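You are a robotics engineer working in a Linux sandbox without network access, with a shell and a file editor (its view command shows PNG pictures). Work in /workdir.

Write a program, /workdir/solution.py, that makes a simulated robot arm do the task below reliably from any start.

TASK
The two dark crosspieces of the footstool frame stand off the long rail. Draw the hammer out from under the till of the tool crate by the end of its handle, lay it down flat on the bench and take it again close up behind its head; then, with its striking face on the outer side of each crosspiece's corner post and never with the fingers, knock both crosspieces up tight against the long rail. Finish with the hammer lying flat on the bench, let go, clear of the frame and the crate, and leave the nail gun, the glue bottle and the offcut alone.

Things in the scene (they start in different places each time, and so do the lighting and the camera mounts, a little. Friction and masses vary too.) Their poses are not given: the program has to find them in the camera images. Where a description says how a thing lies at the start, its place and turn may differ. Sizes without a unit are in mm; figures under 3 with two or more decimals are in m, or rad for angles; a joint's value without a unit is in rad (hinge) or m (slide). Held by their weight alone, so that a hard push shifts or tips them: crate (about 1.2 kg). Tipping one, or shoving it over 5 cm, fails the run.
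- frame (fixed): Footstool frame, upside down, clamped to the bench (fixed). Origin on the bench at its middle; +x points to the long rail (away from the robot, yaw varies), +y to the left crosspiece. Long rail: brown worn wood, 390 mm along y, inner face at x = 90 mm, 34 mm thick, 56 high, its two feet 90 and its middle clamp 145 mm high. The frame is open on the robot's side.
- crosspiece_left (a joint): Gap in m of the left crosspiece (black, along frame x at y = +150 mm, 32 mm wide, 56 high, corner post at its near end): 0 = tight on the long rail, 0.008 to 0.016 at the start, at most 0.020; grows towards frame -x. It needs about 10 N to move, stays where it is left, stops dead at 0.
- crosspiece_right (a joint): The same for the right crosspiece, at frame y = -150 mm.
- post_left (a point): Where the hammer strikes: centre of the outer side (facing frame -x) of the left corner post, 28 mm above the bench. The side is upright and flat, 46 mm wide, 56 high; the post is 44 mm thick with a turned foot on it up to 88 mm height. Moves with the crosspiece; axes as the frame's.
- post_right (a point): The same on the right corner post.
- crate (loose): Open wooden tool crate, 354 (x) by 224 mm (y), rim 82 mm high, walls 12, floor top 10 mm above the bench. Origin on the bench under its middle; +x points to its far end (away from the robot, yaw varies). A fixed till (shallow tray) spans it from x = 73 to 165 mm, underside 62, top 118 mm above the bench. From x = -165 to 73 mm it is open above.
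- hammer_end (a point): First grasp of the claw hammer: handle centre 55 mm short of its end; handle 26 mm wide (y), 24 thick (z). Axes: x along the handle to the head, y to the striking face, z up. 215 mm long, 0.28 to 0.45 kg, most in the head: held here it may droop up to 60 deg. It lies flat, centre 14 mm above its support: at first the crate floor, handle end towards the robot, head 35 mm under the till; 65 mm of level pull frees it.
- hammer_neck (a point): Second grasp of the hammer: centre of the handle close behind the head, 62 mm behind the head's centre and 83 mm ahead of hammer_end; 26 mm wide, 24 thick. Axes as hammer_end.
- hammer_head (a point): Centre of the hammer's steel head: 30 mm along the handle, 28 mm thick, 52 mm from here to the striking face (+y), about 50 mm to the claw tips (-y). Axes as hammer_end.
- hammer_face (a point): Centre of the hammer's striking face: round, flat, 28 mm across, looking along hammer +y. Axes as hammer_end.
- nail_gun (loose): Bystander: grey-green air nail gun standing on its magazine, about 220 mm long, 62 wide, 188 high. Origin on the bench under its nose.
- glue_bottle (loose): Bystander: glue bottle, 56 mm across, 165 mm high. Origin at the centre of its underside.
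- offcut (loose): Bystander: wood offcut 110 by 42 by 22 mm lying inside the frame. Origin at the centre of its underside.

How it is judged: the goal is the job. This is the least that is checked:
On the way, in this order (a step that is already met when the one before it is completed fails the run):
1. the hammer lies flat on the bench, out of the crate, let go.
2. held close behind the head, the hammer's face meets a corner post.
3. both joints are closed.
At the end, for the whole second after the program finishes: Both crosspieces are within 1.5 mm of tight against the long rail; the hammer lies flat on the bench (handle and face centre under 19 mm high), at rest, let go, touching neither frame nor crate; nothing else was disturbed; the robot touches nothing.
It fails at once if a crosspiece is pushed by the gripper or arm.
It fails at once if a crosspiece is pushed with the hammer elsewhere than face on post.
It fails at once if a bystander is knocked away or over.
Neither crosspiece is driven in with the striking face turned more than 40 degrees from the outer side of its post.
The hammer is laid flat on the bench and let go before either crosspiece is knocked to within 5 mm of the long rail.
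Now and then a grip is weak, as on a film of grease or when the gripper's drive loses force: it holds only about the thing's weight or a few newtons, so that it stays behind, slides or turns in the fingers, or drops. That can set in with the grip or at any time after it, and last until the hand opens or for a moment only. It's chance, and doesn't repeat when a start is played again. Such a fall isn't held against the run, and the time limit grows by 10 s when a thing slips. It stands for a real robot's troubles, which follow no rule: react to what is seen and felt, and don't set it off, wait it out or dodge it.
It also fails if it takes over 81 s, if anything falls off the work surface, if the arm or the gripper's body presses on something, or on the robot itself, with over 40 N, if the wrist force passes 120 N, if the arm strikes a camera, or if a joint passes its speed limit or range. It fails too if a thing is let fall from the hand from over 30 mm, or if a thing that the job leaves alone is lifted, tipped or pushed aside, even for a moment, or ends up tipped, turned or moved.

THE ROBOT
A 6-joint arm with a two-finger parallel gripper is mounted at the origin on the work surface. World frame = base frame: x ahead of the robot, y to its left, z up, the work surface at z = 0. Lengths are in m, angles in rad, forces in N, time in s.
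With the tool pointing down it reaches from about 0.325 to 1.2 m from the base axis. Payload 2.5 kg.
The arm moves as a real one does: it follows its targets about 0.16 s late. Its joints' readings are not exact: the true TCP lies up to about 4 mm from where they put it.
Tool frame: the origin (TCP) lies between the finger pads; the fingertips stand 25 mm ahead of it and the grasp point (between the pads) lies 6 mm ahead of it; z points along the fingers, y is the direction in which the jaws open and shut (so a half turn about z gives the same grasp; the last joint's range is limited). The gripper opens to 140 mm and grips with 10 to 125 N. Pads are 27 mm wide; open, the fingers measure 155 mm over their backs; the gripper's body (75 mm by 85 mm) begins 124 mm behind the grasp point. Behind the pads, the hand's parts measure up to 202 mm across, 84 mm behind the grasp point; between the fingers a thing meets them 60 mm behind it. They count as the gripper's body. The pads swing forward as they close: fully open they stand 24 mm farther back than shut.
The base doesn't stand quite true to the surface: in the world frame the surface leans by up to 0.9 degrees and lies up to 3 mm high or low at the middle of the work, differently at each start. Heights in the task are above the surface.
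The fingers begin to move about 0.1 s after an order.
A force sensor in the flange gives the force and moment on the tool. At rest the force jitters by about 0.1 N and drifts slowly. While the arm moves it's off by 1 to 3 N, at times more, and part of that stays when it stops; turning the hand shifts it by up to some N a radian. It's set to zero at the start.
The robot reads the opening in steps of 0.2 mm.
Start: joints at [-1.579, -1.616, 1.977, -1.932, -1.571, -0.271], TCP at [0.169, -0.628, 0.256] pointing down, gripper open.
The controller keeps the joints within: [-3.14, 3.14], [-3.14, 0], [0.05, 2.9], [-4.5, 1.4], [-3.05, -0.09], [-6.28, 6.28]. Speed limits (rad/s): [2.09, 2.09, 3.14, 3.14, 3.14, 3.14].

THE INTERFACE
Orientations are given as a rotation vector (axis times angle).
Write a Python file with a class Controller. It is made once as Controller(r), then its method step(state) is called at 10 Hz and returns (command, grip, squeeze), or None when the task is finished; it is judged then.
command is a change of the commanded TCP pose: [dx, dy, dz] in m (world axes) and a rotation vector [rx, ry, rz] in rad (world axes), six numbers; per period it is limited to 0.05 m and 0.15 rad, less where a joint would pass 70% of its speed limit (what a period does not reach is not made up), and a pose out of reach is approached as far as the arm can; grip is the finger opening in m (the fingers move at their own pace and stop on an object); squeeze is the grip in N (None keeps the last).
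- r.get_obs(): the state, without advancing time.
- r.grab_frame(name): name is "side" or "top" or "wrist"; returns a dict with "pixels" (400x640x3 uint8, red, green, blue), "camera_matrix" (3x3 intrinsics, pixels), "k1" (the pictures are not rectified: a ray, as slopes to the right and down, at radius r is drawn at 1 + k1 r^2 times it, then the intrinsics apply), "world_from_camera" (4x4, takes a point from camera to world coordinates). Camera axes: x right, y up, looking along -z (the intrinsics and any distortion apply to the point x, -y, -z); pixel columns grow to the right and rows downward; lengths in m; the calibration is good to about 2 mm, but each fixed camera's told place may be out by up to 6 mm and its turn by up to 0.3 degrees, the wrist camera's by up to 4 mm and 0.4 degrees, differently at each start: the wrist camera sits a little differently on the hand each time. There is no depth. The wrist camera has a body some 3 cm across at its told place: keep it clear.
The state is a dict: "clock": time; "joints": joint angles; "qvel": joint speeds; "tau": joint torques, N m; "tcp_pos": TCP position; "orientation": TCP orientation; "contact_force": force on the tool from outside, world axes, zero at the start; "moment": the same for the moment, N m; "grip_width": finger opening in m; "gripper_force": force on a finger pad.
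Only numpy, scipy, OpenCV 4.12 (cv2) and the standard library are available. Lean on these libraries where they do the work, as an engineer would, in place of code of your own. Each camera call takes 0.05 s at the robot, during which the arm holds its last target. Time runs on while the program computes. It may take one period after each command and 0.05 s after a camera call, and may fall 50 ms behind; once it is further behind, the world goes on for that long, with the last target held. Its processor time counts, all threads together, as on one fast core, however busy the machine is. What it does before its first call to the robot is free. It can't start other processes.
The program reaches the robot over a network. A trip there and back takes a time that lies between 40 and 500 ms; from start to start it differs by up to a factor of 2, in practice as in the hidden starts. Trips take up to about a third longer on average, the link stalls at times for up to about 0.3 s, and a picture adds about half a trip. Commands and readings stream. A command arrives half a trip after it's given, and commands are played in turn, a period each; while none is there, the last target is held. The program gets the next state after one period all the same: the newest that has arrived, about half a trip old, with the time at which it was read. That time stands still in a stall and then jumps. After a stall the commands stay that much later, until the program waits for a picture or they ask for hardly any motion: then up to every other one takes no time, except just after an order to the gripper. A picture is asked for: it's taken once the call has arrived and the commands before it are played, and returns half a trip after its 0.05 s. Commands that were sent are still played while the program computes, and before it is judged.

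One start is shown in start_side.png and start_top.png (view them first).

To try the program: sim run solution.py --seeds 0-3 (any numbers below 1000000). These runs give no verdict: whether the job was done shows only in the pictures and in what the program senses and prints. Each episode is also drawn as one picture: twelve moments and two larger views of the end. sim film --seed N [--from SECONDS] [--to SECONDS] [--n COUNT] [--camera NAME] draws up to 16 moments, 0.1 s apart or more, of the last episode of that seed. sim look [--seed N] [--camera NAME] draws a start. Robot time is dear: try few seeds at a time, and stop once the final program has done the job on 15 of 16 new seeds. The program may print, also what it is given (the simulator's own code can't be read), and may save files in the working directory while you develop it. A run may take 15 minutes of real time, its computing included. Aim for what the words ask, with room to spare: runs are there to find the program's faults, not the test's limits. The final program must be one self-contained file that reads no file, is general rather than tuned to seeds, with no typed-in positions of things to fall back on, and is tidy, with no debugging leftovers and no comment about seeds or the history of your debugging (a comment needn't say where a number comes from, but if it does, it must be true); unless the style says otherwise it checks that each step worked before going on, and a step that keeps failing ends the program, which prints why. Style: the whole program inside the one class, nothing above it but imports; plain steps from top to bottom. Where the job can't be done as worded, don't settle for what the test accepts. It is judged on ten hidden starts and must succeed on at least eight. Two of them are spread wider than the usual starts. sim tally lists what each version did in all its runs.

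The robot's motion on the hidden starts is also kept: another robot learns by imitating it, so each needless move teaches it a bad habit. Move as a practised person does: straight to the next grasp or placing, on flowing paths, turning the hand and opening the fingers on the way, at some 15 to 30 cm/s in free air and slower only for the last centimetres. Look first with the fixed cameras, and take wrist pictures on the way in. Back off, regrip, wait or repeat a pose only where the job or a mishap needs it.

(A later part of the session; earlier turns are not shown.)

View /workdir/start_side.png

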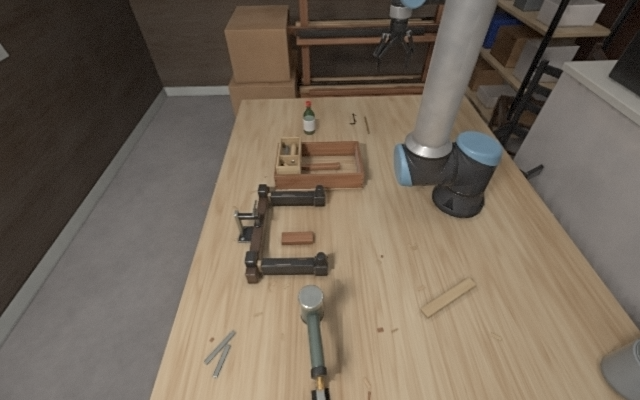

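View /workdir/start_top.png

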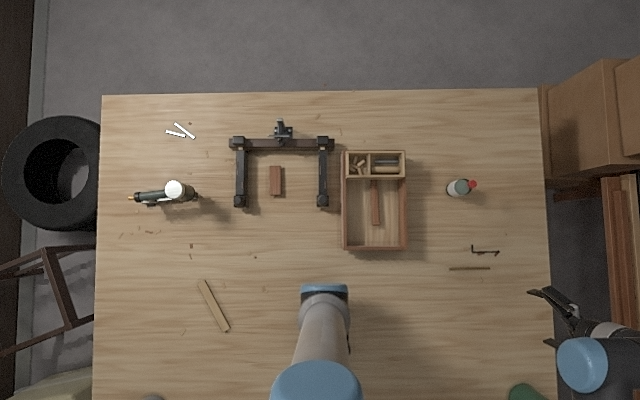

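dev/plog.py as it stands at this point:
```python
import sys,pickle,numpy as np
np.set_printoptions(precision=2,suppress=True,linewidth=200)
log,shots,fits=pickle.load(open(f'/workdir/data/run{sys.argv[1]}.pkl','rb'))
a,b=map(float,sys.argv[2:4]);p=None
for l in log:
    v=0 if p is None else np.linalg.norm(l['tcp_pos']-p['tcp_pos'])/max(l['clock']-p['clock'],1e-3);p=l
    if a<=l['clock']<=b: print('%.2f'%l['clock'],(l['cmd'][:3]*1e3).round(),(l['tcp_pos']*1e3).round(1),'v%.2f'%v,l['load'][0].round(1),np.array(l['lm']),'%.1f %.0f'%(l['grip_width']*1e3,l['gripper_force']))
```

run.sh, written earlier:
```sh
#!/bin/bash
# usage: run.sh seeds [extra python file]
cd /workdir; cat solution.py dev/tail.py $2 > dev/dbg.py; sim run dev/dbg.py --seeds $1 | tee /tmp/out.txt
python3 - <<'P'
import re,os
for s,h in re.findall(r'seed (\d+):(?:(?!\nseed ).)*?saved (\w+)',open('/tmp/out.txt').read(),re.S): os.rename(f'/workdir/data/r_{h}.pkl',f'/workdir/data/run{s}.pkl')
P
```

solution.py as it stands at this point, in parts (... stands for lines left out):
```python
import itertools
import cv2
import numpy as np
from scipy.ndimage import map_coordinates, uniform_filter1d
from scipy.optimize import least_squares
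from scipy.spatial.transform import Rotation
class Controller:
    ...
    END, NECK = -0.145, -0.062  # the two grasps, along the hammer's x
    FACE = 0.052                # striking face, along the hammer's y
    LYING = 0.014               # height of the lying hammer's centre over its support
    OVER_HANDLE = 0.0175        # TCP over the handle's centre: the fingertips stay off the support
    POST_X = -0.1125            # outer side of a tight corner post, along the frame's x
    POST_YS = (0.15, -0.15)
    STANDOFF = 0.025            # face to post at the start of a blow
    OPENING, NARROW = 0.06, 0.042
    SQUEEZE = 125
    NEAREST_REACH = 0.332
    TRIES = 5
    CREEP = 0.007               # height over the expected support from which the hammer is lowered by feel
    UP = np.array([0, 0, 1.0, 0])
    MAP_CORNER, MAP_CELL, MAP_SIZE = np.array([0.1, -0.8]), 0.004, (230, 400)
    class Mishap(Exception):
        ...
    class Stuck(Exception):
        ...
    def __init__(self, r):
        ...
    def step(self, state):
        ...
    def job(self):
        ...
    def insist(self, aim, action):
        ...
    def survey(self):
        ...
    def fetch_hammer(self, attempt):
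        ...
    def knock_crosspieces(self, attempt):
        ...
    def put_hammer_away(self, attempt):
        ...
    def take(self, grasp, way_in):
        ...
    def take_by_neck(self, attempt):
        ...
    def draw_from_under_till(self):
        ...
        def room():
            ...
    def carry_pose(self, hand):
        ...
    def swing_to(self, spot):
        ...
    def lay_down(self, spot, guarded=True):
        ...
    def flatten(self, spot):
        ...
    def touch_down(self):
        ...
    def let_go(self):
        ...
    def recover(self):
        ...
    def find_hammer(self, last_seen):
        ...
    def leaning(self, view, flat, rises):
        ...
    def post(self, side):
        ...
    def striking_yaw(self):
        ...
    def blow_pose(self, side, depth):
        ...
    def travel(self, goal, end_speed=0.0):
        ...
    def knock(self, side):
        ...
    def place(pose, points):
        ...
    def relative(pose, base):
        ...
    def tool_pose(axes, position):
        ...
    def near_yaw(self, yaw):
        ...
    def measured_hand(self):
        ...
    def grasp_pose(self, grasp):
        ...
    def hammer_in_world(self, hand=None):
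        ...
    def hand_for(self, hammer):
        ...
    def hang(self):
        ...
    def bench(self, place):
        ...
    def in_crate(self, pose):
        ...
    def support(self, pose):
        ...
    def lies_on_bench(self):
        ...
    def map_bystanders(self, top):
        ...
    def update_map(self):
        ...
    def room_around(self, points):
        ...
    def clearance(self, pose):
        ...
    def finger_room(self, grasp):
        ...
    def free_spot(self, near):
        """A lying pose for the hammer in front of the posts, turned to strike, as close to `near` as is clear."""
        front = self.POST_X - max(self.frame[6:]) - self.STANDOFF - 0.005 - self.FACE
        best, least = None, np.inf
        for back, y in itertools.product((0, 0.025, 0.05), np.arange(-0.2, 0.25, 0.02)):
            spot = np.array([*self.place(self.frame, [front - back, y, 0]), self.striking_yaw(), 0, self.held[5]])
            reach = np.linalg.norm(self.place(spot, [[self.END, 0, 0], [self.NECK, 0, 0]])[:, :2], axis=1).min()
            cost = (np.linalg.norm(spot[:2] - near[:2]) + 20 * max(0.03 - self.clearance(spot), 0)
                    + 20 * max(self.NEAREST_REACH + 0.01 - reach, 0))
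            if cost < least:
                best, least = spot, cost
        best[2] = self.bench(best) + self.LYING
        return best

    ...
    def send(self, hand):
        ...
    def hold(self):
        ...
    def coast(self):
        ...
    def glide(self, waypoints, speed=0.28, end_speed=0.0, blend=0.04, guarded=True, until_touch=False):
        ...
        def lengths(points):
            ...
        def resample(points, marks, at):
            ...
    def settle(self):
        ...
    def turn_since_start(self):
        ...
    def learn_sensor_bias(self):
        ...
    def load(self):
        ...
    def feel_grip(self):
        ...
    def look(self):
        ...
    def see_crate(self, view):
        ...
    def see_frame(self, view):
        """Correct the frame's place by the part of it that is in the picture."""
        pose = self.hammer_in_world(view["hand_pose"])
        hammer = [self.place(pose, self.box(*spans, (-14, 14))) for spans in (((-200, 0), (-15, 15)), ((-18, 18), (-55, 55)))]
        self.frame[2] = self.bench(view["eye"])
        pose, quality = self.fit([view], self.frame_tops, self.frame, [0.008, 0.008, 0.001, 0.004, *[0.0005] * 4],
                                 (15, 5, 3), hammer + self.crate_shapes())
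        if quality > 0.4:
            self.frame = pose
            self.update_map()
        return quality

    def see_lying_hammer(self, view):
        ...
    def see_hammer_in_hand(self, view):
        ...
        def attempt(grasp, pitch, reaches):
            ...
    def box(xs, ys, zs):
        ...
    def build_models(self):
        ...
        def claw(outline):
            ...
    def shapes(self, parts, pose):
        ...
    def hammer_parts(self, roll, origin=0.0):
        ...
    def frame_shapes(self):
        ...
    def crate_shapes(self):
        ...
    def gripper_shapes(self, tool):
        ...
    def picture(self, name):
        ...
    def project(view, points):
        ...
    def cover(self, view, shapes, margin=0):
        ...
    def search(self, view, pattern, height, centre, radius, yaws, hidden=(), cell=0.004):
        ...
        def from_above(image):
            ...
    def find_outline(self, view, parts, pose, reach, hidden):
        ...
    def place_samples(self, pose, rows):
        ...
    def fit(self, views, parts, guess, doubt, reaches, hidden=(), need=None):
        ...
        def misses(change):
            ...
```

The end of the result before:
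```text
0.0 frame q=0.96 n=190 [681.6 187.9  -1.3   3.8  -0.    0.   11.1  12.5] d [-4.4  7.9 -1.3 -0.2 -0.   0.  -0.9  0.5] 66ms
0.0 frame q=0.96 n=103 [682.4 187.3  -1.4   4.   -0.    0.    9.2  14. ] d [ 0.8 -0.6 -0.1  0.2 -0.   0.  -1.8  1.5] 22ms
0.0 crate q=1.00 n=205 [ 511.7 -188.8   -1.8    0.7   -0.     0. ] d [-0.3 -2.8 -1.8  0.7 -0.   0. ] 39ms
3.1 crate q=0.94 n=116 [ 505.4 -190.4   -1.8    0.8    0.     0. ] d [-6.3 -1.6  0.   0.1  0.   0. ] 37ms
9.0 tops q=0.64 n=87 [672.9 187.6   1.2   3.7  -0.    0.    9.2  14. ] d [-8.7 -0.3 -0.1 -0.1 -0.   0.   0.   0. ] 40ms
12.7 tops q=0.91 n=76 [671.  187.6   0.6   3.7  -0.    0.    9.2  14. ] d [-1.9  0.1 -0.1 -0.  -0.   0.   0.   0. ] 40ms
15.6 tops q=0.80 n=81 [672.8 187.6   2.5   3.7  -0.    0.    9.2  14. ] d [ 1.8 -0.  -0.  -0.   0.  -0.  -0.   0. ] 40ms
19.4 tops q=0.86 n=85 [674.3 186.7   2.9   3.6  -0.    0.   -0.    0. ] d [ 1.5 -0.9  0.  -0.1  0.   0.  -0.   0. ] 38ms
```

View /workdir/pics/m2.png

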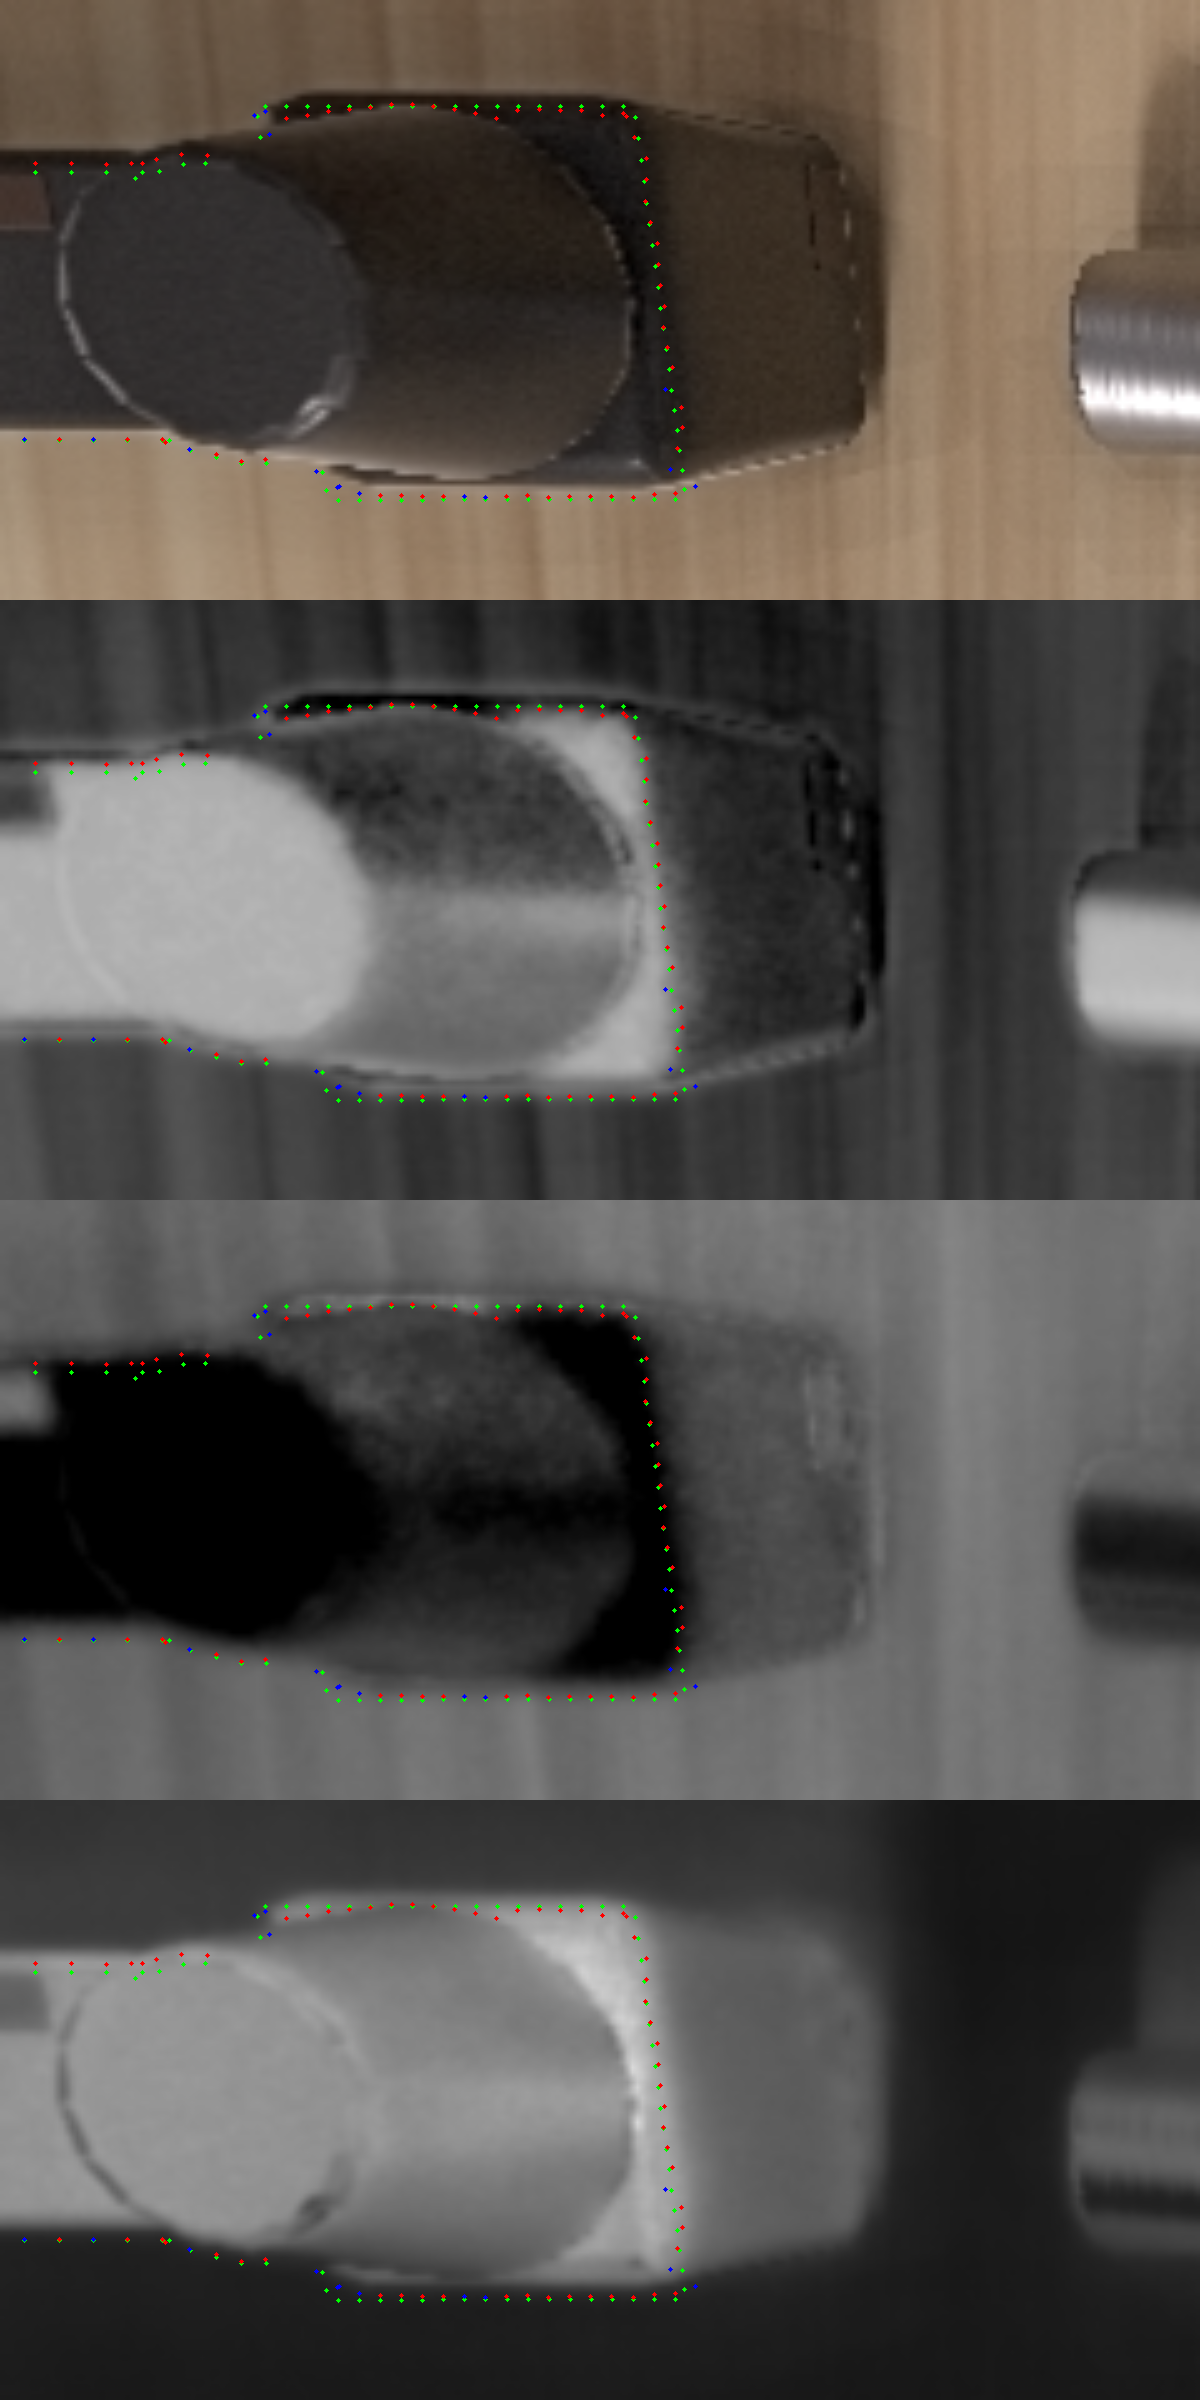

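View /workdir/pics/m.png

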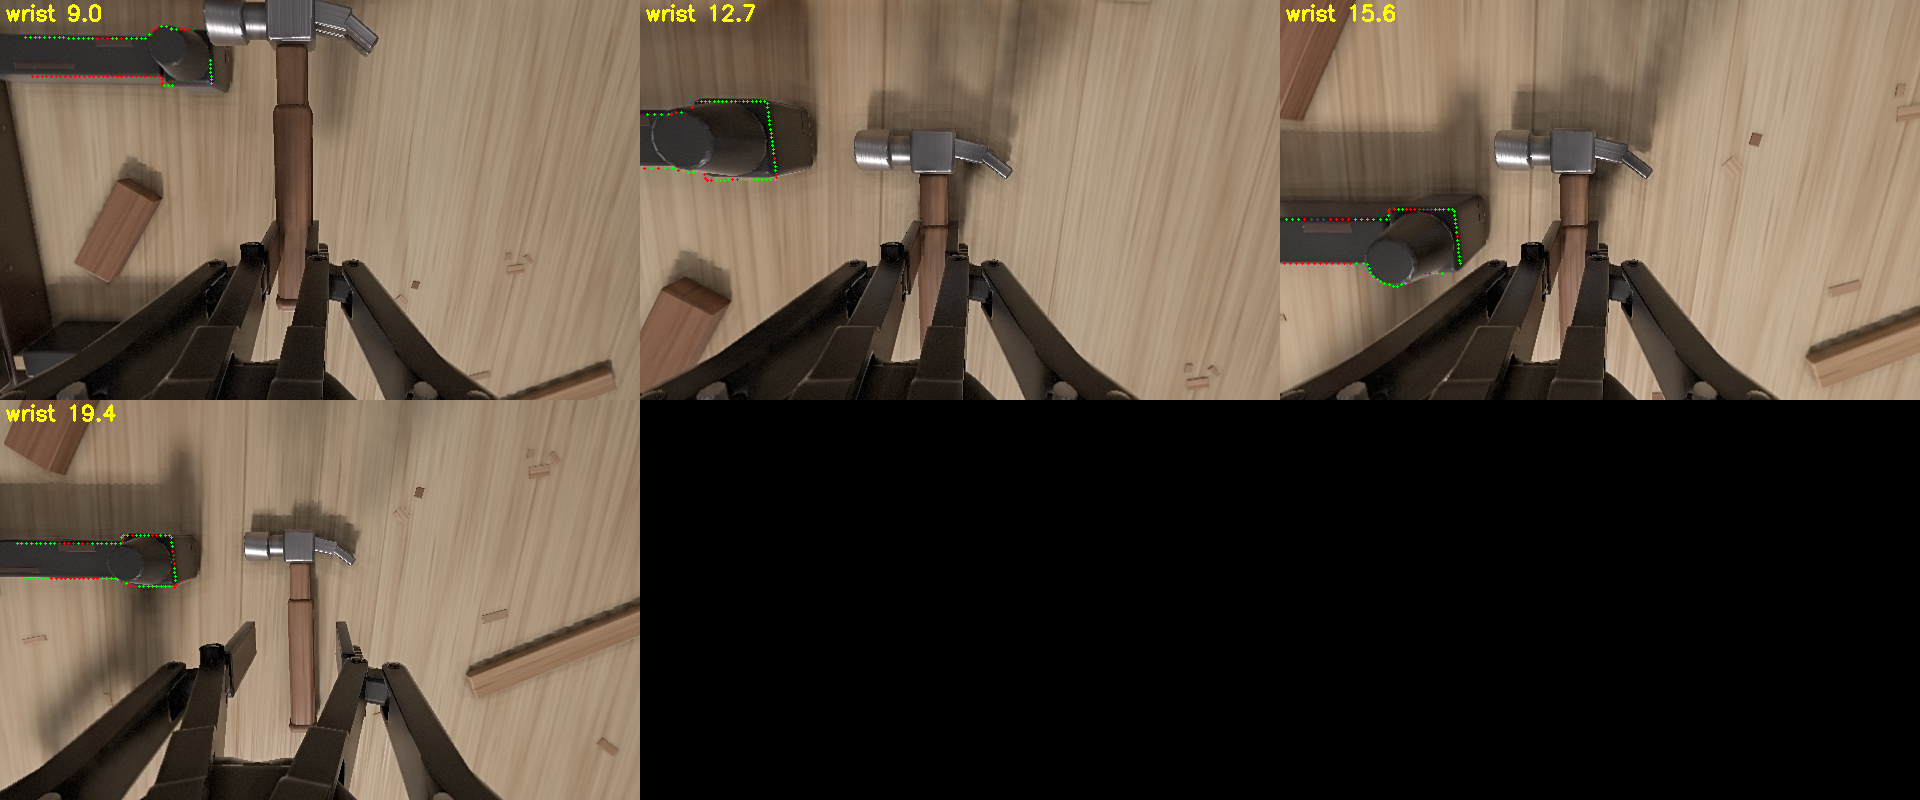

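```bash
cd /workdir; python3 - <<'E'
s=open('solution.py').read()
def rep(a,b):
    global s
    assert a in s,a
    s=s.replace(a,b)
rep("(15, 5, 3), hammer +","(22, 8, 3), hammer +")
rep('''        front = self.POST_X - max(self.frame[6:]) - self.STANDOFF - 0.005 - self.FACE
        best, least = None, np.inf
        for back, y in itertools.product((0, 0.025, 0.05), np.arange(-0.2, 0.25, 0.02)):
            spot = np.array([*self.place(self.frame, [front - back, y, 0]), self.striking_yaw(), 0, self.held[5]])
''','''        x, y = self.relative(np.r_[near[:3], 0, 0, 0], self.frame)[:2]
        x = min(x, self.POST_X - max(self.frame[6:]) - self.STANDOFF - 0.005 - self.FACE)
        best, least = None, np.inf
        for back, aside in itertools.product((0, 0.025), 0.03 * np.arange(-7, 8)):
            spot = np.r_[self.place(self.frame, [x - back, y + aside, 0]), self.striking_yaw(), 0, self.held[5]]
''')
rep("20 * max(0.03 - self.clearance(spot), 0)","20 * max(0.024 - self.clearance(spot), 0)")
open('solution.py','w').write(s)
E
dev/run.sh 3-6 | grep -v "hammer\*"; python3 dev/plog.py 3 5 22
```

```text
seed 3: ran (29.05 s, 0.16 s of it while the program computed)
  peaks (forces smoothed over 0.04 s; joint_speed as a share of its limit): {'wrist_N': 91.58, 'joint_speed': 0.47}
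  printed:
    0.0 frame q=0.91 n=194 [619.3 164.8  -2.6  11.7  -0.   -0.   12.4  12.1] d [-0.7  2.8 -2.6 -0.3 -0.  -0.   0.4  0.1] 56ms
    0.0 frame q=0.94 n=101 [618.7 162.9  -2.8  11.7  -0.   -0.   13.4  12.9] d [-0.6 -1.9 -0.1 -0.  -0.   0.   1.1  0.8] 21ms
    0.0 crate q=0.70 n=204 [ 506.7 -235.3   -1.2    1.7   -0.     0. ] d [ 0.7 -1.3 -1.2 -2.3 -0.   0. ] 56ms
    saved a065e1
    3.3 crate q=0.49 n=116 [ 502.5 -236.1   -7.5    1.5    0.    -0. ] d [-4.2 -0.9 -6.3 -0.2  0.  -0. ] 34ms
    3.4 hammer q=0.93 n=73 [ 612.9 -242.    16.5    1.6   -0.     0. ] d [ 2.4 -1.1 -0.  -0.1 -0.   0. ] 28ms
    9.3 tops q=0.71 n=95 [616.9 164.9  -5.5  11.7  -0.   -0.   13.4  12.9] d [-2.4  0.1 -0.1 -0.1 -0.  -0.   0.   0. ] 32ms
    touch after 10.8 mm creep, actual 7.9; held [145.5  -0.2 -17.5] [-0.7 -0.   0.2] bench felt -6.6 model -5.7
    12.0 hammer q=0.90 n=199 [447.4 -24.9   7.4 -77.7  -0.    0.2] d [-4.4 -0.  -1.  -2.4 -0.   0. ] 36ms
    13.5 s, trying to knock the crosspieces tight: the grip is weak
    13.9 settled load [ 0.2 -0.1  0.6] gaps [13.4 12.9]
    touch after 13.2 mm creep, actual 10.0; held [ 59.9   0.8 -17.5] [ 0.3 -0.   0.2] bench felt -9.3 model -6.4
    18.7 hammer q=0.99 n=134 [451.4 -23.7   8.9 281.7   0.   -0.1] d [-0.7  0.4  1.5 -0.1  0.   0. ] 52ms
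    20.6 tops q=0.87 n=84 [616.6 167.8  -6.1  11.6  -0.   -0.   13.4  12.9] d [-0.3  2.9 -0.  -0.   0.  -0.   0.  -0. ] 52ms
    21.5 settled load [-40.2 -10.3   2.3] gaps [13.4 12.9]
    23.5 tops q=0.79 n=81 [617.6 169.5  -4.8  11.6  -0.   -0.   13.4   0. ] d [ 1.   1.7  0.3  0.   0.   0.  -0.   0. ] 60ms
    24.5 settled load [-33.7  -5.5   2.2] gaps [13.4  0. ]
    touch after 8.4 mm creep, actual 5.8; held [ 61.3   0.8 -17.5] [-0.1  0.   0.2] bench felt -3.5 model -4.8
    27.2 hammer q=0.94 n=142 [389.3 275.   11.9 -78.9   0.    0.2] d [-3.3 -0.5  2.7 -0.6  0.   0. ] 48ms
    Done: both crosspieces are tight and the hammer lies on the bench.
seed 4: ran (21.95 s, 0.05 s of it while the program computed)
  peaks (forces smoothed over 0.04 s; joint_speed as a share of its limit): {'wrist_N': 40.25, 'joint_speed': 0.47}
  printed:
    0.0 frame q=0.98 n=189 [682.2 184.6  -1.6  -3.3  -0.    0.   11.4  11.7] d [-3.8  4.6 -1.6  0.7 -0.   0.  -0.6 -0.3] 80ms
    0.0 frame q=0.99 n=99 [682.  184.4  -2.   -3.2  -0.    0.    9.6  11.6] d [-0.2 -0.2 -0.4  0.1 -0.   0.  -1.8 -0.1] 28ms
    0.0 crate q=0.96 n=203 [ 579.3 -193.6    0.1    6.3    0.     0. ] d [ 1.3 -1.6  0.1 -1.7  0.   0. ] 36ms
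    saved 7752a8
    3.5 crate q=0.89 n=115 [ 580.8 -193.9    0.5    6.3    0.     0. ] d [ 1.5 -0.3  0.4 -0.   0.   0. ] 36ms
    3.6 hammer q=0.86 n=74 [ 684.5 -179.5   24.5    6.5   -0.    -0. ] d [ 4.3  2.6  0.   0.2 -0.  -0. ] 44ms
    10.0 tops q=0.72 n=94 [682.7 183.8   0.2  -3.4  -0.    0.    9.6  11.6] d [ 0.5 -0.8 -0.1 -0.1 -0.  -0.   0.  -0. ] 36ms
    touch after 8.4 mm creep, actual 5.7; held [149.3   0.3 -17.5] [-0.3 -0.  -0. ] bench felt 1.7 model 0.3
    12.5 hammer q=0.92 n=199 [468.2  46.1  14.  -93.4   0.   -0. ] d [ 0.3 -0.5 -0.4 -0.1  0.  -0. ] 40ms
    14.2 tops q=0.88 n=82 [680.3 184.7  -0.2  -3.4  -0.    0.    9.6  11.6] d [-2.4  0.8 -0.3 -0.  -0.   0.   0.   0. ] 36ms
    15.1 settled load [-30.4  -0.   25.2] gaps [ 9.6 11.6]
    17.1 tops q=0.77 n=84 [680.  184.   -0.4  -3.4  -0.    0.    9.6   0. ] d [-0.3 -0.7 -0.3 -0.  -0.  -0.   0.   0. ] 36ms
    18.1 settled load [-25.5  -0.7  22.6] gaps [9.6 0. ]
    touch after 0.0 mm creep, actual -5.7; held [ 60.4  -0.3 -24.3] [-0.4  5.1 -0.1] bench felt 14.1 model -0.2
    20.2 hammer q=1.00 n=138 [476.5 346.1  14.5 -92.6   0.   -0.1] d [-5.2 -0.8  0.7 -2.2  0.  -0. ] 44ms
    Done: both crosspieces are tight and the hammer lies on the bench.
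seed 5: ran (21.38 s)
  peaks (forces smoothed over 0.04 s; joint_speed as a share of its limit): {'wrist_N': 51.46, 'joint_speed': 0.42}
  printed:
    0.0 frame q=0.87 n=193 [657.4 168.5  -1.1   5.4  -0.    0.   11.8  11.9] d [ 1.4  6.5 -1.1  1.4 -0.   0.  -0.2 -0.1] 60ms
    0.0 frame q=0.93 n=100 [658.5 168.5  -1.4   5.4  -0.    0.   11.1  13. ] d [ 1.  -0.1 -0.3  0.  -0.   0.  -0.7  1.1] 24ms
    0.0 crate q=0.82 n=202 [ 488.5 -332.6   -0.9   -8.9   -0.     0. ] d [ 0.5 -2.6 -0.9 -0.9 -0.   0. ] 36ms
    saved e371b1
    2.9 crate q=0.87 n=131 [ 489.4 -339.1   -5.9   -9.3    0.     0. ] d [ 0.9 -6.5 -4.9 -0.4  0.  -0. ] 28ms
    3.0 hammer q=0.99 n=73 [ 597.6 -341.5   18.1  -12.4   -0.     0. ] d [ 1.5 -1.8 -0.  -0.5 -0.   0. ] 32ms
    9.1 tops q=0.80 n=93 [655.1 163.5  -3.6   5.3  -0.    0.   11.1  13. ] d [-2.4 -5.  -0.1 -0.1 -0.   0.   0.   0. ] 44ms
    touch after 6.0 mm creep, actual 3.3; held [143.9  -0.3 -17.5] [-0.2 -0.   0.3] bench felt 0.0 model -3.7
    11.3 hammer q=0.84 n=204 [465.2  -1.4  10.3 -84.1  -0.    0.3] d [-4.7 -0.9 -0.  -2.4 -0.   0. ] 32ms
    13.1 tops q=0.67 n=85 [653.7 165.5  -4.1   5.2  -0.    0.   11.1  13. ] d [-1.4  2.  -0.1 -0.1 -0.   0.   0.   0. ] 56ms
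    14.0 settled load [-20.3  -2.6   1.8] gaps [11.1 13. ]
    16.0 tops q=0.89 n=82 [655.9 166.6  -3.    5.2  -0.    0.   11.1   0. ] d [ 2.3  1.1 -0.1 -0.1  0.  -0.  -0.   0. ] 64ms
    17.0 settled load [-31.3  -0.4   3.8] gaps [11.1  0. ]
    touch after 6.0 mm creep, actual 3.1; held [ 60.6   0.6 -17.5] [ 0.1 -0.   0.5] bench felt 1.4 model -2.6
    19.6 hammer q=0.94 n=140 [444.5 297.3  12.6 -84.7   0.    0.6] d [-6.2 -0.6  1.2 -2.9  0.   0. ] 52ms
    Done: both crosspieces are tight and the hammer lies on the bench.
seed 6: stopped at 4.73 s: the force at the wrist passed 120 N (4.73 s)
  peaks (forces smoothed over 0.04 s; joint_speed as a share of its limit): {'wrist_N': 120.51, 'joint_speed': 0.19}
  printed:
    0.0 frame q=0.89 n=183 [622.7  35.8  -1.3   0.1   0.   -0.   12.2  12.1] d [-3.3 -0.2 -1.3  0.1  0.  -0.   0.2  0.1] 71ms
    0.0 frame q=0.85 n=107 [622.4  35.   -1.1  -0.    0.   -0.   14.   12. ] d [-0.3 -0.8  0.1 -0.1 -0.  -0.   1.7 -0. ] 20ms
    0.0 crate q=0.90 n=194 [ 567.8 -331.1   -0.5   -0.3   -0.     0. ] d [ 1.8 -7.1 -0.5 -0.3 -0.   0. ] 40ms
    saved 15a1c6
    3.3 crate q=0.80 n=120 [ 554.9 -334.9   -9.8   -0.9    0.    -0. ] d [-12.9  -3.8  -9.3  -0.6   0.   -0. ] 40ms
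    3.4 hammer q=1.00 n=71 [ 668.5 -346.    14.2    2.5    0.    -0. ] d [ 1.6 -2.5  0.  -0.1  0.  -0. ] 32ms
seed 3 drawn, picture: /workdir/pics/film_28_3.png
seed 4 drawn, picture: /workdir/pics/film_28_4.png
seed 5 drawn, picture: /workdir/pics/film_28_5.png
seed 6 drawn, picture: /workdir/pics/film_28_6.png
4 run
5.01 [ 464. -246.   35.] [ 468.3 -246.6   34.7] v0.01 [-4.1  0.1 11.5] [] 20.7 123
5.11 [ 456. -246.   38.] [ 468.3 -246.6   34.7] v0.00 [-4.1  0.2 11.8] [] 20.7 123
5.21 [ 442. -247.   38.] [ 467.6 -246.4   34.8] v0.01 [ 0.7 -0.2 -0.9] [] 20.7 122
5.31 [ 428. -247.   38.] [ 463.9 -246.1   35.4] v0.04 [ 1.7 -0.2 -3.6] [] 20.7 122
5.40 [ 415. -247.   38.] [ 456.9 -246.1   36.6] v0.08 [ 1.3  0.1 -3.8] [] 20.7 122
5.50 [ 406. -248.   38.] [ 445.8 -246.5   37.5] v0.11 [ 0.6 -0.4 -4.8] [] 20.7 122
5.61 [ 402. -248.   38.] [ 431.7 -246.8   37.8] v0.13 [ 0.8 -0.5 -4.1] [] 20.7 122
5.71 [ 402. -248.   38.] [ 419.2 -247.1   37.8] v0.13 [-0.   0.8 -3.1] [] 20.7 122
5.81 [ 402. -248.   38.] [ 409.8 -247.2   37.8] v0.09 [-0.2 -0.  -3.8] [] 20.7 122
6.08 [ 402. -248.   42.] [ 402.3 -247.4   37.8] v0.03 [ 0.4  0.3 -4. ] [] 20.7 122
6.17 [ 402. -248.   50.] [ 402.1 -247.4   37.8] v0.00 [ 0.4  0.6 -3.9] [] 20.7 122
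6.28 [ 402. -248.   64.] [ 401.9 -247.3   38.4] v0.01 [ 0.4  0.2 -4.6] [] 20.7 122
6.38 [ 402. -248.   82.] [ 401.9 -247.2   41.7] v0.03 [-0.1  0.6 -5.9] [] 20.7 122
6.47 [ 402. -248.  105.] [ 401.8 -247.3   49.1] v0.07 [-0.5 -0.5 -5.5] [] 20.7 122
6.58 [ 402. -248.  123.] [ 401.9 -247.3   61.3] v0.12 [ 0.   0.3 -5.3] [0.46] 20.7 122
6.67 [ 402. -248.  137.] [ 402.1 -247.5   78.2] v0.17 [-0.2  0.7 -5.4] [0.45] 20.7 122
6.78 [ 402. -248.  146.] [ 402.3 -247.8   98. ] v0.20 [ 0.4  0.4 -4.3] [0.42] 20.7 122
7.04 [ 399. -240.  145.] [ 402.3 -247.8  133.4] v0.13 [-0.1 -1.  -3.9] [0.42] 20.7 122
7.14 [ 394. -228.  142.] [ 402.  -247.4  137.3] v0.04 [ 0.1  0.2 -6.3] [0.47] 20.7 122
7.24 [ 388. -213.  139.] [ 401.5 -246.   142.3] v0.05 [ 1.1 -1.3 -4.1] [0.34] 20.7 122
7.32 [ 382. -194.  137.] [ 399.8 -242.   143.5] v0.06 [-0.  -1.3 -3.8] [0.35] 20.7 122
7.44 [ 378. -174.  137.] [ 394.7 -229.6  141.8] v0.11 [-0.3 -1.2 -4.2] [0.37] 20.7 122
7.54 [ 375. -154.  137.] [ 390.  -217.7  139.6] v0.13 [ 0.8 -1.2 -4.5] [0.39] 20.7 122
7.64 [ 373. -134.  137.] [ 385.4 -203.   137.9] v0.15 [-0.1 -1.3 -4.3] [0.41] 20.7 122
7.73 [ 371. -114.  137.] [ 381.3 -186.7  137.1] v0.18 [ 0.2 -1.5 -4.1] [0.43] 20.7 122
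7.84 [371. -93. 137.] [ 377.2 -165.8  136.8] v0.20 [-1.3 -2.3 -4. ] [0.46] 20.7 122
7.94 [372. -73. 137.] [ 374.6 -145.9  136.7] v0.20 [-0.6 -0.4 -3.7] [0.43] 20.7 122
8.04 [374. -52. 137.] [ 372.8 -125.6  136.6] v0.20 [-0.5 -0.6 -4.3] [0.45] 20.7 122
8.14 [376. -32. 137.] [ 372.1 -105.3  136.6] v0.20 [-0.4 -0.4 -4.4] [0.45] 20.7 122
8.23 [380. -13. 137.] [372.3 -86.6 136.5] v0.20 [-0.9 -0.3 -3.7] [0.44] 20.7 122
8.34 [388.   6. 137.] [373.4 -64.7 136.5] v0.20 [-0.5 -1.4 -3.5] [0.44] 20.7 122
8.44 [400.  24. 137.] [375.3 -44.7 136.4] v0.20 [-0.1 -0.7 -3.9] [0.44] 20.7 122
8.54 [410.  44. 137.] [378.4 -24.9 136.4] v0.20 [-0.1 -0.9 -4.3] [0.52] 20.7 122
8.64 [414.  70. 137.] [384.4  -5.9 136.5] v0.20 [-0.9  0.2 -4.5] [0.52] 20.7 122
8.74 [416.  95. 137.] [393.6  12.3 136.7] v0.20 [-0.8 -0.5 -4.4] [0.39] 20.7 122
8.84 [416. 114. 130.] [403.4  31.8 136.7] v0.22 [-0.6 -1.2 -4.3] [0.24] 20.7 122
8.94 [416. 118. 117.] [410.4  54.7 136.7] v0.24 [ 1.5 -1.5 -4.4] [0.34] 20.7 122
9.04 [416. 121. 107.] [414.   79.1 136.2] v0.25 [ 0.5  1.  -4. ] [0.53] 20.7 122
9.34 [415. 120.  96.] [415.1 115.8 118.8] v0.14 [-0.8 -0.2 -4.9] [0.53] 20.7 122
9.44 [414. 118.  79.] [415.4 117.8 115.4] v0.04 [-0.4 -0.5 -2.9] [0.39] 20.7 122
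9.54 [413. 117.  61.] [415.4 119.3 108.1] v0.07 [ 0.4 -0.2 -2.6] [0.48] 20.7 122
9.63 [413. 117.  46.] [414.9 119.3  98. ] v0.11 [-0.2  0.3 -2.8] [0.45] 20.7 123
9.73 [413. 117.  37.] [414.2 118.6  83.3] v0.15 [ 0.  -0.8 -3.1] [0.43] 20.7 123
9.84 [413. 117.  33.] [413.3 117.8  65.6] v0.16 [-0.2 -0.7 -4.3] [0.44] 20.7 123
9.93 [413. 117.  32.] [412.8 117.5  52.3] v0.14 [-0.9 -0.8 -3.4] [0.44] 20.7 123
10.04 [413. 117.  30.] [412.5 117.4  41.1] v0.10 [-0.3  0.6 -4.8] [0.44] 20.7 123
10.14 [413. 117.  29.] [412.3 117.4  35.2] v0.06 [-0.6 -0.3 -4.1] [0.44] 20.7 123
10.24 [413. 117.  28.] [412.4 117.4  32.4] v0.03 [ 0.4 -1.1 -4.2] [0.44] 20.7 123
10.34 [413. 117.  27.] [412.4 117.4  30.7] v0.02 [-0.6 -0.6 -4.1] [0.44] 20.7 123
10.44 [413. 117.  26.] [412.4 117.4  29.4] v0.01 [-1.2 -0.2 -4.2] [0.44] 20.7 123
10.54 [413. 117.  24.] [412.4 117.4  28.1] v0.01 [-0.1  0.1 -3.3] [0.44] 20.7 123
10.64 [413. 117.  23.] [412.4 117.4  26.9] v0.01 [-0.3 -0.3 -4.1] [0.44] 20.7 123
10.74 [413. 117.  22.] [412.5 117.4  25.7] v0.01 [ 0.3 -0.4 -4.2] [0.44] 20.7 123
10.84 [413. 117.  25.] [413.  117.3  24.9] v0.01 [-9.2  1.8 24.5] [0.44] 20.7 126
10.93 [413. 117.  25.] [414.  117.3  24.7] v0.01 [-15.7   4.2  48.8] [0.44] 20.7 128
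11.04 [413. 117.  25.] [414.6 117.4  24.7] v0.01 [ 2.6 -1.   2.1] [0.44] 24.9 30
11.14 [413. 115.  27.] [412.9 117.3  24.4] v0.02 [ 0.2 -0.4 -0.9] [0.44] 49.2 0
11.24 [415. 109.  30.] [412.8 117.3  24.8] v0.00 [-0.1 -0.4 -0.6] [0.44] 60.0 0
11.34 [417.  99.  36.] [412.9 116.8  25.2] v0.01 [ 0.   0.1 -1. ] [0.44] 60.0 0
11.44 [420.  86.  43.] [413.4 114.3  26.6] v0.03 [-0.8  0.8 -1.6] [0.44] 60.0 0
11.54 [423.  73.  50.] [414.6 108.9  29.7] v0.06 [-0.6  0.5 -0.9] [0.44] 60.0 0
11.64 [425.  64.  56.] [416.6 100.2  34.8] v0.10 [ 0.3  0.1 -1.2] [0.44] 60.0 0
11.74 [426.  58.  59.] [419.4  88.9  41.3] v0.13 [ 0.3  1.5 -1.7] [0.44] 60.0 0
12.01 [429.  51.  55.] [424.5  66.5  54.4] v0.10 [-0.3 -0.4 -1.1] [0.44] 60.0 0
12.11 [432.  42.  46.] [424.9  63.8  55.9] v0.03 [ 0.1  0.6 -0.9] [0.44] 60.0 0
12.21 [434.  37.  36.] [426.4  58.9  57.1] v0.05 [-1.   0.5  0.3] [0.44] 60.0 0
12.31 [434.  36.  28.] [428.6  52.3  54.3] v0.08 [-0.8  0.4  0.3] [0.44] 60.0 0
12.41 [434.  36.  25.] [431.3  44.8  47.5] v0.10 [ 0.1 -0.5  0.2] [0.44] 60.0 0
12.51 [434.  36.  25.] [433.   39.5  38.7] v0.10 [-0.5 -0.2 -0.4] [0.44] 60.0 0
12.61 [434.  36.  25.] [433.7  37.   31.3] v0.08 [-0.  -0.6 -1.4] [0.44] 60.0 0
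12.71 [434.  36.  25.] [433.9  36.1  27. ] v0.04 [-0.3 -0.3 -0.8] [0.44] 60.0 0
12.81 [434.  36.  25.] [434.   35.8  25.5] v0.02 [-0.6 -0.   0.3] [0.44] 60.0 0
12.91 [434.  36.  25.] [434.1  35.7  25.1] v0.00 [-0.3  0.3 -0.2] [0.44] 60.0 0
12.99 [434.  36.  25.] [434.1  35.7  24.9] v0.00 [-0.4  0.1 -0.5] [0.44] 59.0 0
13.11 [434.  36.  25.] [434.1  35.7  24.9] v0.00 [-0.4 -0.1 -0.5] [0.44] 31.3 0
13.21 [434.  36.  27.] [435.   35.4  25.5] v0.01 [-1.1  0.6 11.2] [] 20.5 123
13.31 [434.  36.  32.] [435.   35.4  25.5] v0.00 [-1.4  0.8 11.6] [] 20.5 123
13.41 [434.  36.  39.] [434.7  35.4  25.7] v0.00 [ 0.5 -0.5 -0.7] [] 23.1 64
13.51 [434.  36.  32.] [434.1  35.7  27.3] v0.02 [ 1.   0.5 -2.1] [] 25.4 13
13.61 [434.  36.  32.] [434.1  35.7  31.5] v0.04 [ 0.5 -0.3 -3.4] [] 25.4 12
13.70 [434.  36.  32.] [434.3  35.6  34.9] v0.04 [-0.7 -0.4 -0.3] [] 25.4 11
13.81 [434.  36.  32.] [434.4  35.6  33.5] v0.01 [-0.3 -0.5  1. ] [] 25.4 12
13.91 [434.  36.  33.] [434.3  35.6  32.6] v0.01 [ 0.2 -0.1  0.6] [] 25.4 12
14.00 [434.  36.  33.] [434.3  35.6  32.2] v0.00 [-0.1  0.   1.1] [] 25.4 12
14.28 [434.  36.  32.] [434.3  35.6  32.5] v0.00 [ 0.1 -0.  -1.5] [] 25.4 11
14.38 [434.  36.  31.] [434.3  35.6  32.6] v0.00 [ 0.   0.1 -1.5] [] 25.4 11
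14.47 [434.  36.  30.] [434.3  35.6  32.6] v0.00 [-0.8 -0.1 -0.4] [] 25.4 12
14.57 [434.  36.  29.] [434.4  35.6  32.1] v0.01 [-2.1 -0.4  0.8] [] 25.4 12
14.67 [434.  36.  27.] [434.4  35.6  31.2] v0.01 [-1.8 -0.1  0.6] [] 25.4 13
14.78 [434.  36.  26.] [434.4  35.6  30. ] v0.01 [-1.7 -0.5  0.8] [] 25.4 13
14.88 [434.  36.  25.] [434.4  35.6  28.9] v0.01 [-1.2 -0.6  1.2] [] 25.4 13
14.97 [434.  36.  24.] [434.5  35.5  27.8] v0.01 [-1.5 -0.1  0.9] [] 25.4 13
15.07 [434.  36.  23.] [434.5  35.5  26.5] v0.01 [-1.1 -1.4  1. ] [] 25.4 13
15.18 [434.  36.  21.] [434.5  35.5  25.3] v0.01 [-0.2 -0.5  1.3] [] 25.4 12
15.28 [434.  36.  20.] [434.5  35.5  24.1] v0.01 [-0.8 -0.3  1.2] [] 25.4 12
15.38 [434.  36.  19.] [434.5  35.5  22.9] v0.01 [-0.1 -0.4  1.2] [] 25.6 12
15.47 [434.  36.  22.] [435.1  35.3  22.2] v0.01 [-2.   0.2 18.6] [] 25.9 16
15.57 [434.  36.  22.] [436.4  34.9  21.9] v0.01 [-3.5 -0.3 36.7] [] 26.2 23
15.68 [434.  36.  22.] [436.7  34.7  21.9] v0.00 [-21.2  -9.1  33.8] [] 30.0 18
15.78 [434.  36.  26.] [431.8  34.2  20.5] v0.05 [-43.1 -14.2  37.1] [] 54.1 20
15.88 [434.  36.  36.] [434.3  35.5  21.7] v0.03 [-0.2 -0.6 -0.9] [] 60.0 0
15.97 [434.  36.  52.] [434.4  35.6  22.6] v0.01 [ 0.2 -1.1 -1.1] [] 60.0 0
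16.07 [434.  36.  73.] [434.2  35.6  26.4] v0.04 [-1.  -0.2 -3.3] [] 60.0 0
16.18 [434.  36. 100.] [434.3  35.6  35.1] v0.09 [ 0.5 -1.  -2.5] [] 60.0 0
16.27 [434.  36. 128.] [434.5  35.5  49.2] v0.14 [ 0.6 -0.9 -1.8] [] 60.0 0
16.38 [434.  36. 156.] [434.8  35.4  69. ] v0.20 [-0.3 -1.2 -1.6] [] 60.0 0
16.48 [434.  36. 182.] [435.2  35.3  93.4] v0.24 [-0.1 -0.4 -1.9] [] 60.0 0
16.57 [434.  36. 204.] [435.4  35.2 120.1] v0.27 [ 0.2 -0.1 -0.7] [] 60.0 0
16.68 [434.  36. 220.] [435.5  35.2 147.4] v0.27 [-0.1 -0.5 -0.8] [] 60.0 0
16.77 [434.  36. 230.] [435.5  35.2 173.6] v0.26 [ 0.7 -0.8 -1. ] [] 60.0 0
16.88 [434.  36. 234.] [435.3  35.3 196. ] v0.22 [ 0.4  0.8 -1.4] [] 60.0 0
16.98 [434.  36. 234.] [435.1  35.3 213.2] v0.17 [ 0.  -0.1 -0.1] [] 60.0 0
17.07 [434.  36. 234.] [434.9  35.4 224.7] v0.12 [ 0.  -0.   0.2] [] 60.0 0
17.18 [434.  36. 234.] [434.7  35.5 230.8] v0.06 [ 0.4  0.4 -1.1] [] 60.0 0
17.27 [435.  36. 230.] [434.6  35.5 232.9] v0.02 [ 0.3 -0.6 -1.4] [] 60.0 0
17.77 [435.  36. 222.] [434.4  35.6 233.8] v0.00 [-0.1  0.2 -0.9] [] 60.0 0
17.87 [436.  36. 208.] [434.5  35.6 232.9] v0.01 [-0.4  0.5 -0.8] [] 60.0 0
17.97 [438.  36. 189.] [434.9  35.6 229.7] v0.03 [-0.1 -0.8  0.6] [] 60.0 0
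18.07 [439.  36. 165.] [435.6  35.7 222.2] v0.07 [-0.2 -0.7  0.6] [] 60.0 0
18.17 [439.  37. 144.] [436.6  35.8 209.9] v0.12 [ 0.6 -1.6  0.3] [] 60.0 0
18.26 [439.  37. 127.] [437.8  35.9 194.2] v0.17 [1.  0.2 0.2] [] 60.0 0
18.37 [439.  37. 115.] [439.1  36.1 171.4] v0.21 [-0.5  0.1 -0.2] [] 60.0 0
18.47 [439.  37. 107.] [439.5  36.3 150.5] v0.21 [-0.6  0.4 -1. ] [] 60.0 0
18.73 [439.  37.  97.] [439.2  36.6 117.7] v0.12 [ 0.2 -0.2 -1. ] [] 60.0 0
18.83 [439.  37.  83.] [439.5  36.6 114.2] v0.04 [ 0.4 -0.5  0.7] [] 60.0 0
18.93 [439.  37.  66.] [439.6  36.6 107.9] v0.06 [-0.  -0.5  0.4] [] 60.0 0
19.03 [439.  37.  50.] [439.5  36.6  98.5] v0.09 [ 0.  -0.3  1. ] [] 60.0 0
19.13 [439.  37.  37.] [439.5  36.7  85.8] v0.13 [ 0.  -0.1 -0.3] [] 60.0 0
19.23 [439.  37.  30.] [439.4  36.7  71.6] v0.15 [-1.1 -1.2 -0.2] [] 60.0 0
19.33 [439.  37.  26.] [439.1  36.8  54.8] v0.16 [-0.1 -0.5 -0.2] [] 60.0 0
19.43 [439.  37.  26.] [438.9  36.9  42.2] v0.13 [-0.1 -0.3 -0.5] [] 60.0 0
19.53 [439.  37.  26.] [438.7  37.   33.4] v0.09 [ 0.2 -0.8 -0.5] [] 60.0 0
19.63 [439.  37.  26.] [438.6  37.   28.8] v0.05 [ 0.2 -0.5 -0.6] [] 60.0 0
19.73 [439.  37.  26.] [438.7  37.   27.2] v0.02 [ 0.1 -0.   0.1] [] 60.0 0
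19.83 [439.  37.  26.] [438.7  37.   26.6] v0.01 [ 0.3 -0.1 -0.1] [] 60.0 0
19.93 [439.  37.  26.] [438.8  37.   26.5] v0.00 [0.1 0.4 0.2] [] 55.9 0
20.03 [439.  37.  26.] [438.8  37.   26.4] v0.00 [0.2 0.3 0.2] [] 31.3 0
20.13 [439.  37.  30.] [439.6  36.7  27.1] v0.01 [-1.  -0.2 11. ] [] 20.3 123
20.23 [439.  37.  40.] [439.6  36.7  27.1] v0.00 [-1.4  0.1 11.8] [] 20.3 123
20.32 [439.  37.  46.] [439.1  36.9  27.3] v0.01 [-0.3 -0.2 -3.7] [] 20.3 122
20.60 [437.  39.  42.] [438.7  37.   38. ] v0.04 [ 0.2 -0.5 -4.1] [] 20.3 123
20.70 [436.  40.  40.] [438.4  37.1  40.3] v0.02 [-0.9 -0.6 -5.1] [] 20.3 123
20.80 [448.  43.  40.] [438.3  37.4  43. ] v0.03 [ 0.3 -0.6 -4.1] [] 20.3 123
20.90 [468.  47.  40.] [437.1  38.5  42.2] v0.02 [ 0.5 -0.5 -4.2] [] 20.3 123
21.00 [478.  49.  40.] [438.2  40.1  40.4] v0.03 [-1.6 -0.2 -4.3] [] 20.3 123
21.10 [478.  49.  40.] [447.6  42.4  39.9] v0.10 [-2.3 -0.5 -4. ] [] 20.3 123
21.19 [478.  49.  40.] [460.4  45.   39.8] v0.14 [-12.2  -4.1  -3.5] [] 20.3 123
21.30 [478.  49.  40.] [471.2  47.4  39.2] v0.10 [-16.5  -1.7   2.4] [] 20.3 123
21.40 [478.  49.  40.] [472.7  48.5  37.7] v0.02 [-36.6  -9.5   2.7] [] 20.3 126
21.50 [475.  48.  40.] [473.1  48.8  37. ] v0.01 [-40.2 -10.3   2.3] [] 20.3 126
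21.60 [468.  47.  40.] [473.2  48.9  36.8] v0.00 [-42.8 -10.4   4.5] [] 20.3 127
21.70 [457.  44.  40.] [472.9  48.8  36.9] v0.00 [-36.2 -11.3   2. ] [] 20.3 126
21.80 [444.  42.  40.] [471.4  48.2  37.6] v0.02 [-14.6  -5.5  -7.3] [] 20.3 123
21.90 [436.  40.  40.] [467.9  46.9  39.2] v0.04 [ 1.9  0.1 -4.2] [] 20.2 124
22.00 [433.  51.  40.] [458.7  44.8  39.7] v0.09 [ 1.2  0.3 -4.9] [] 20.2 124
```

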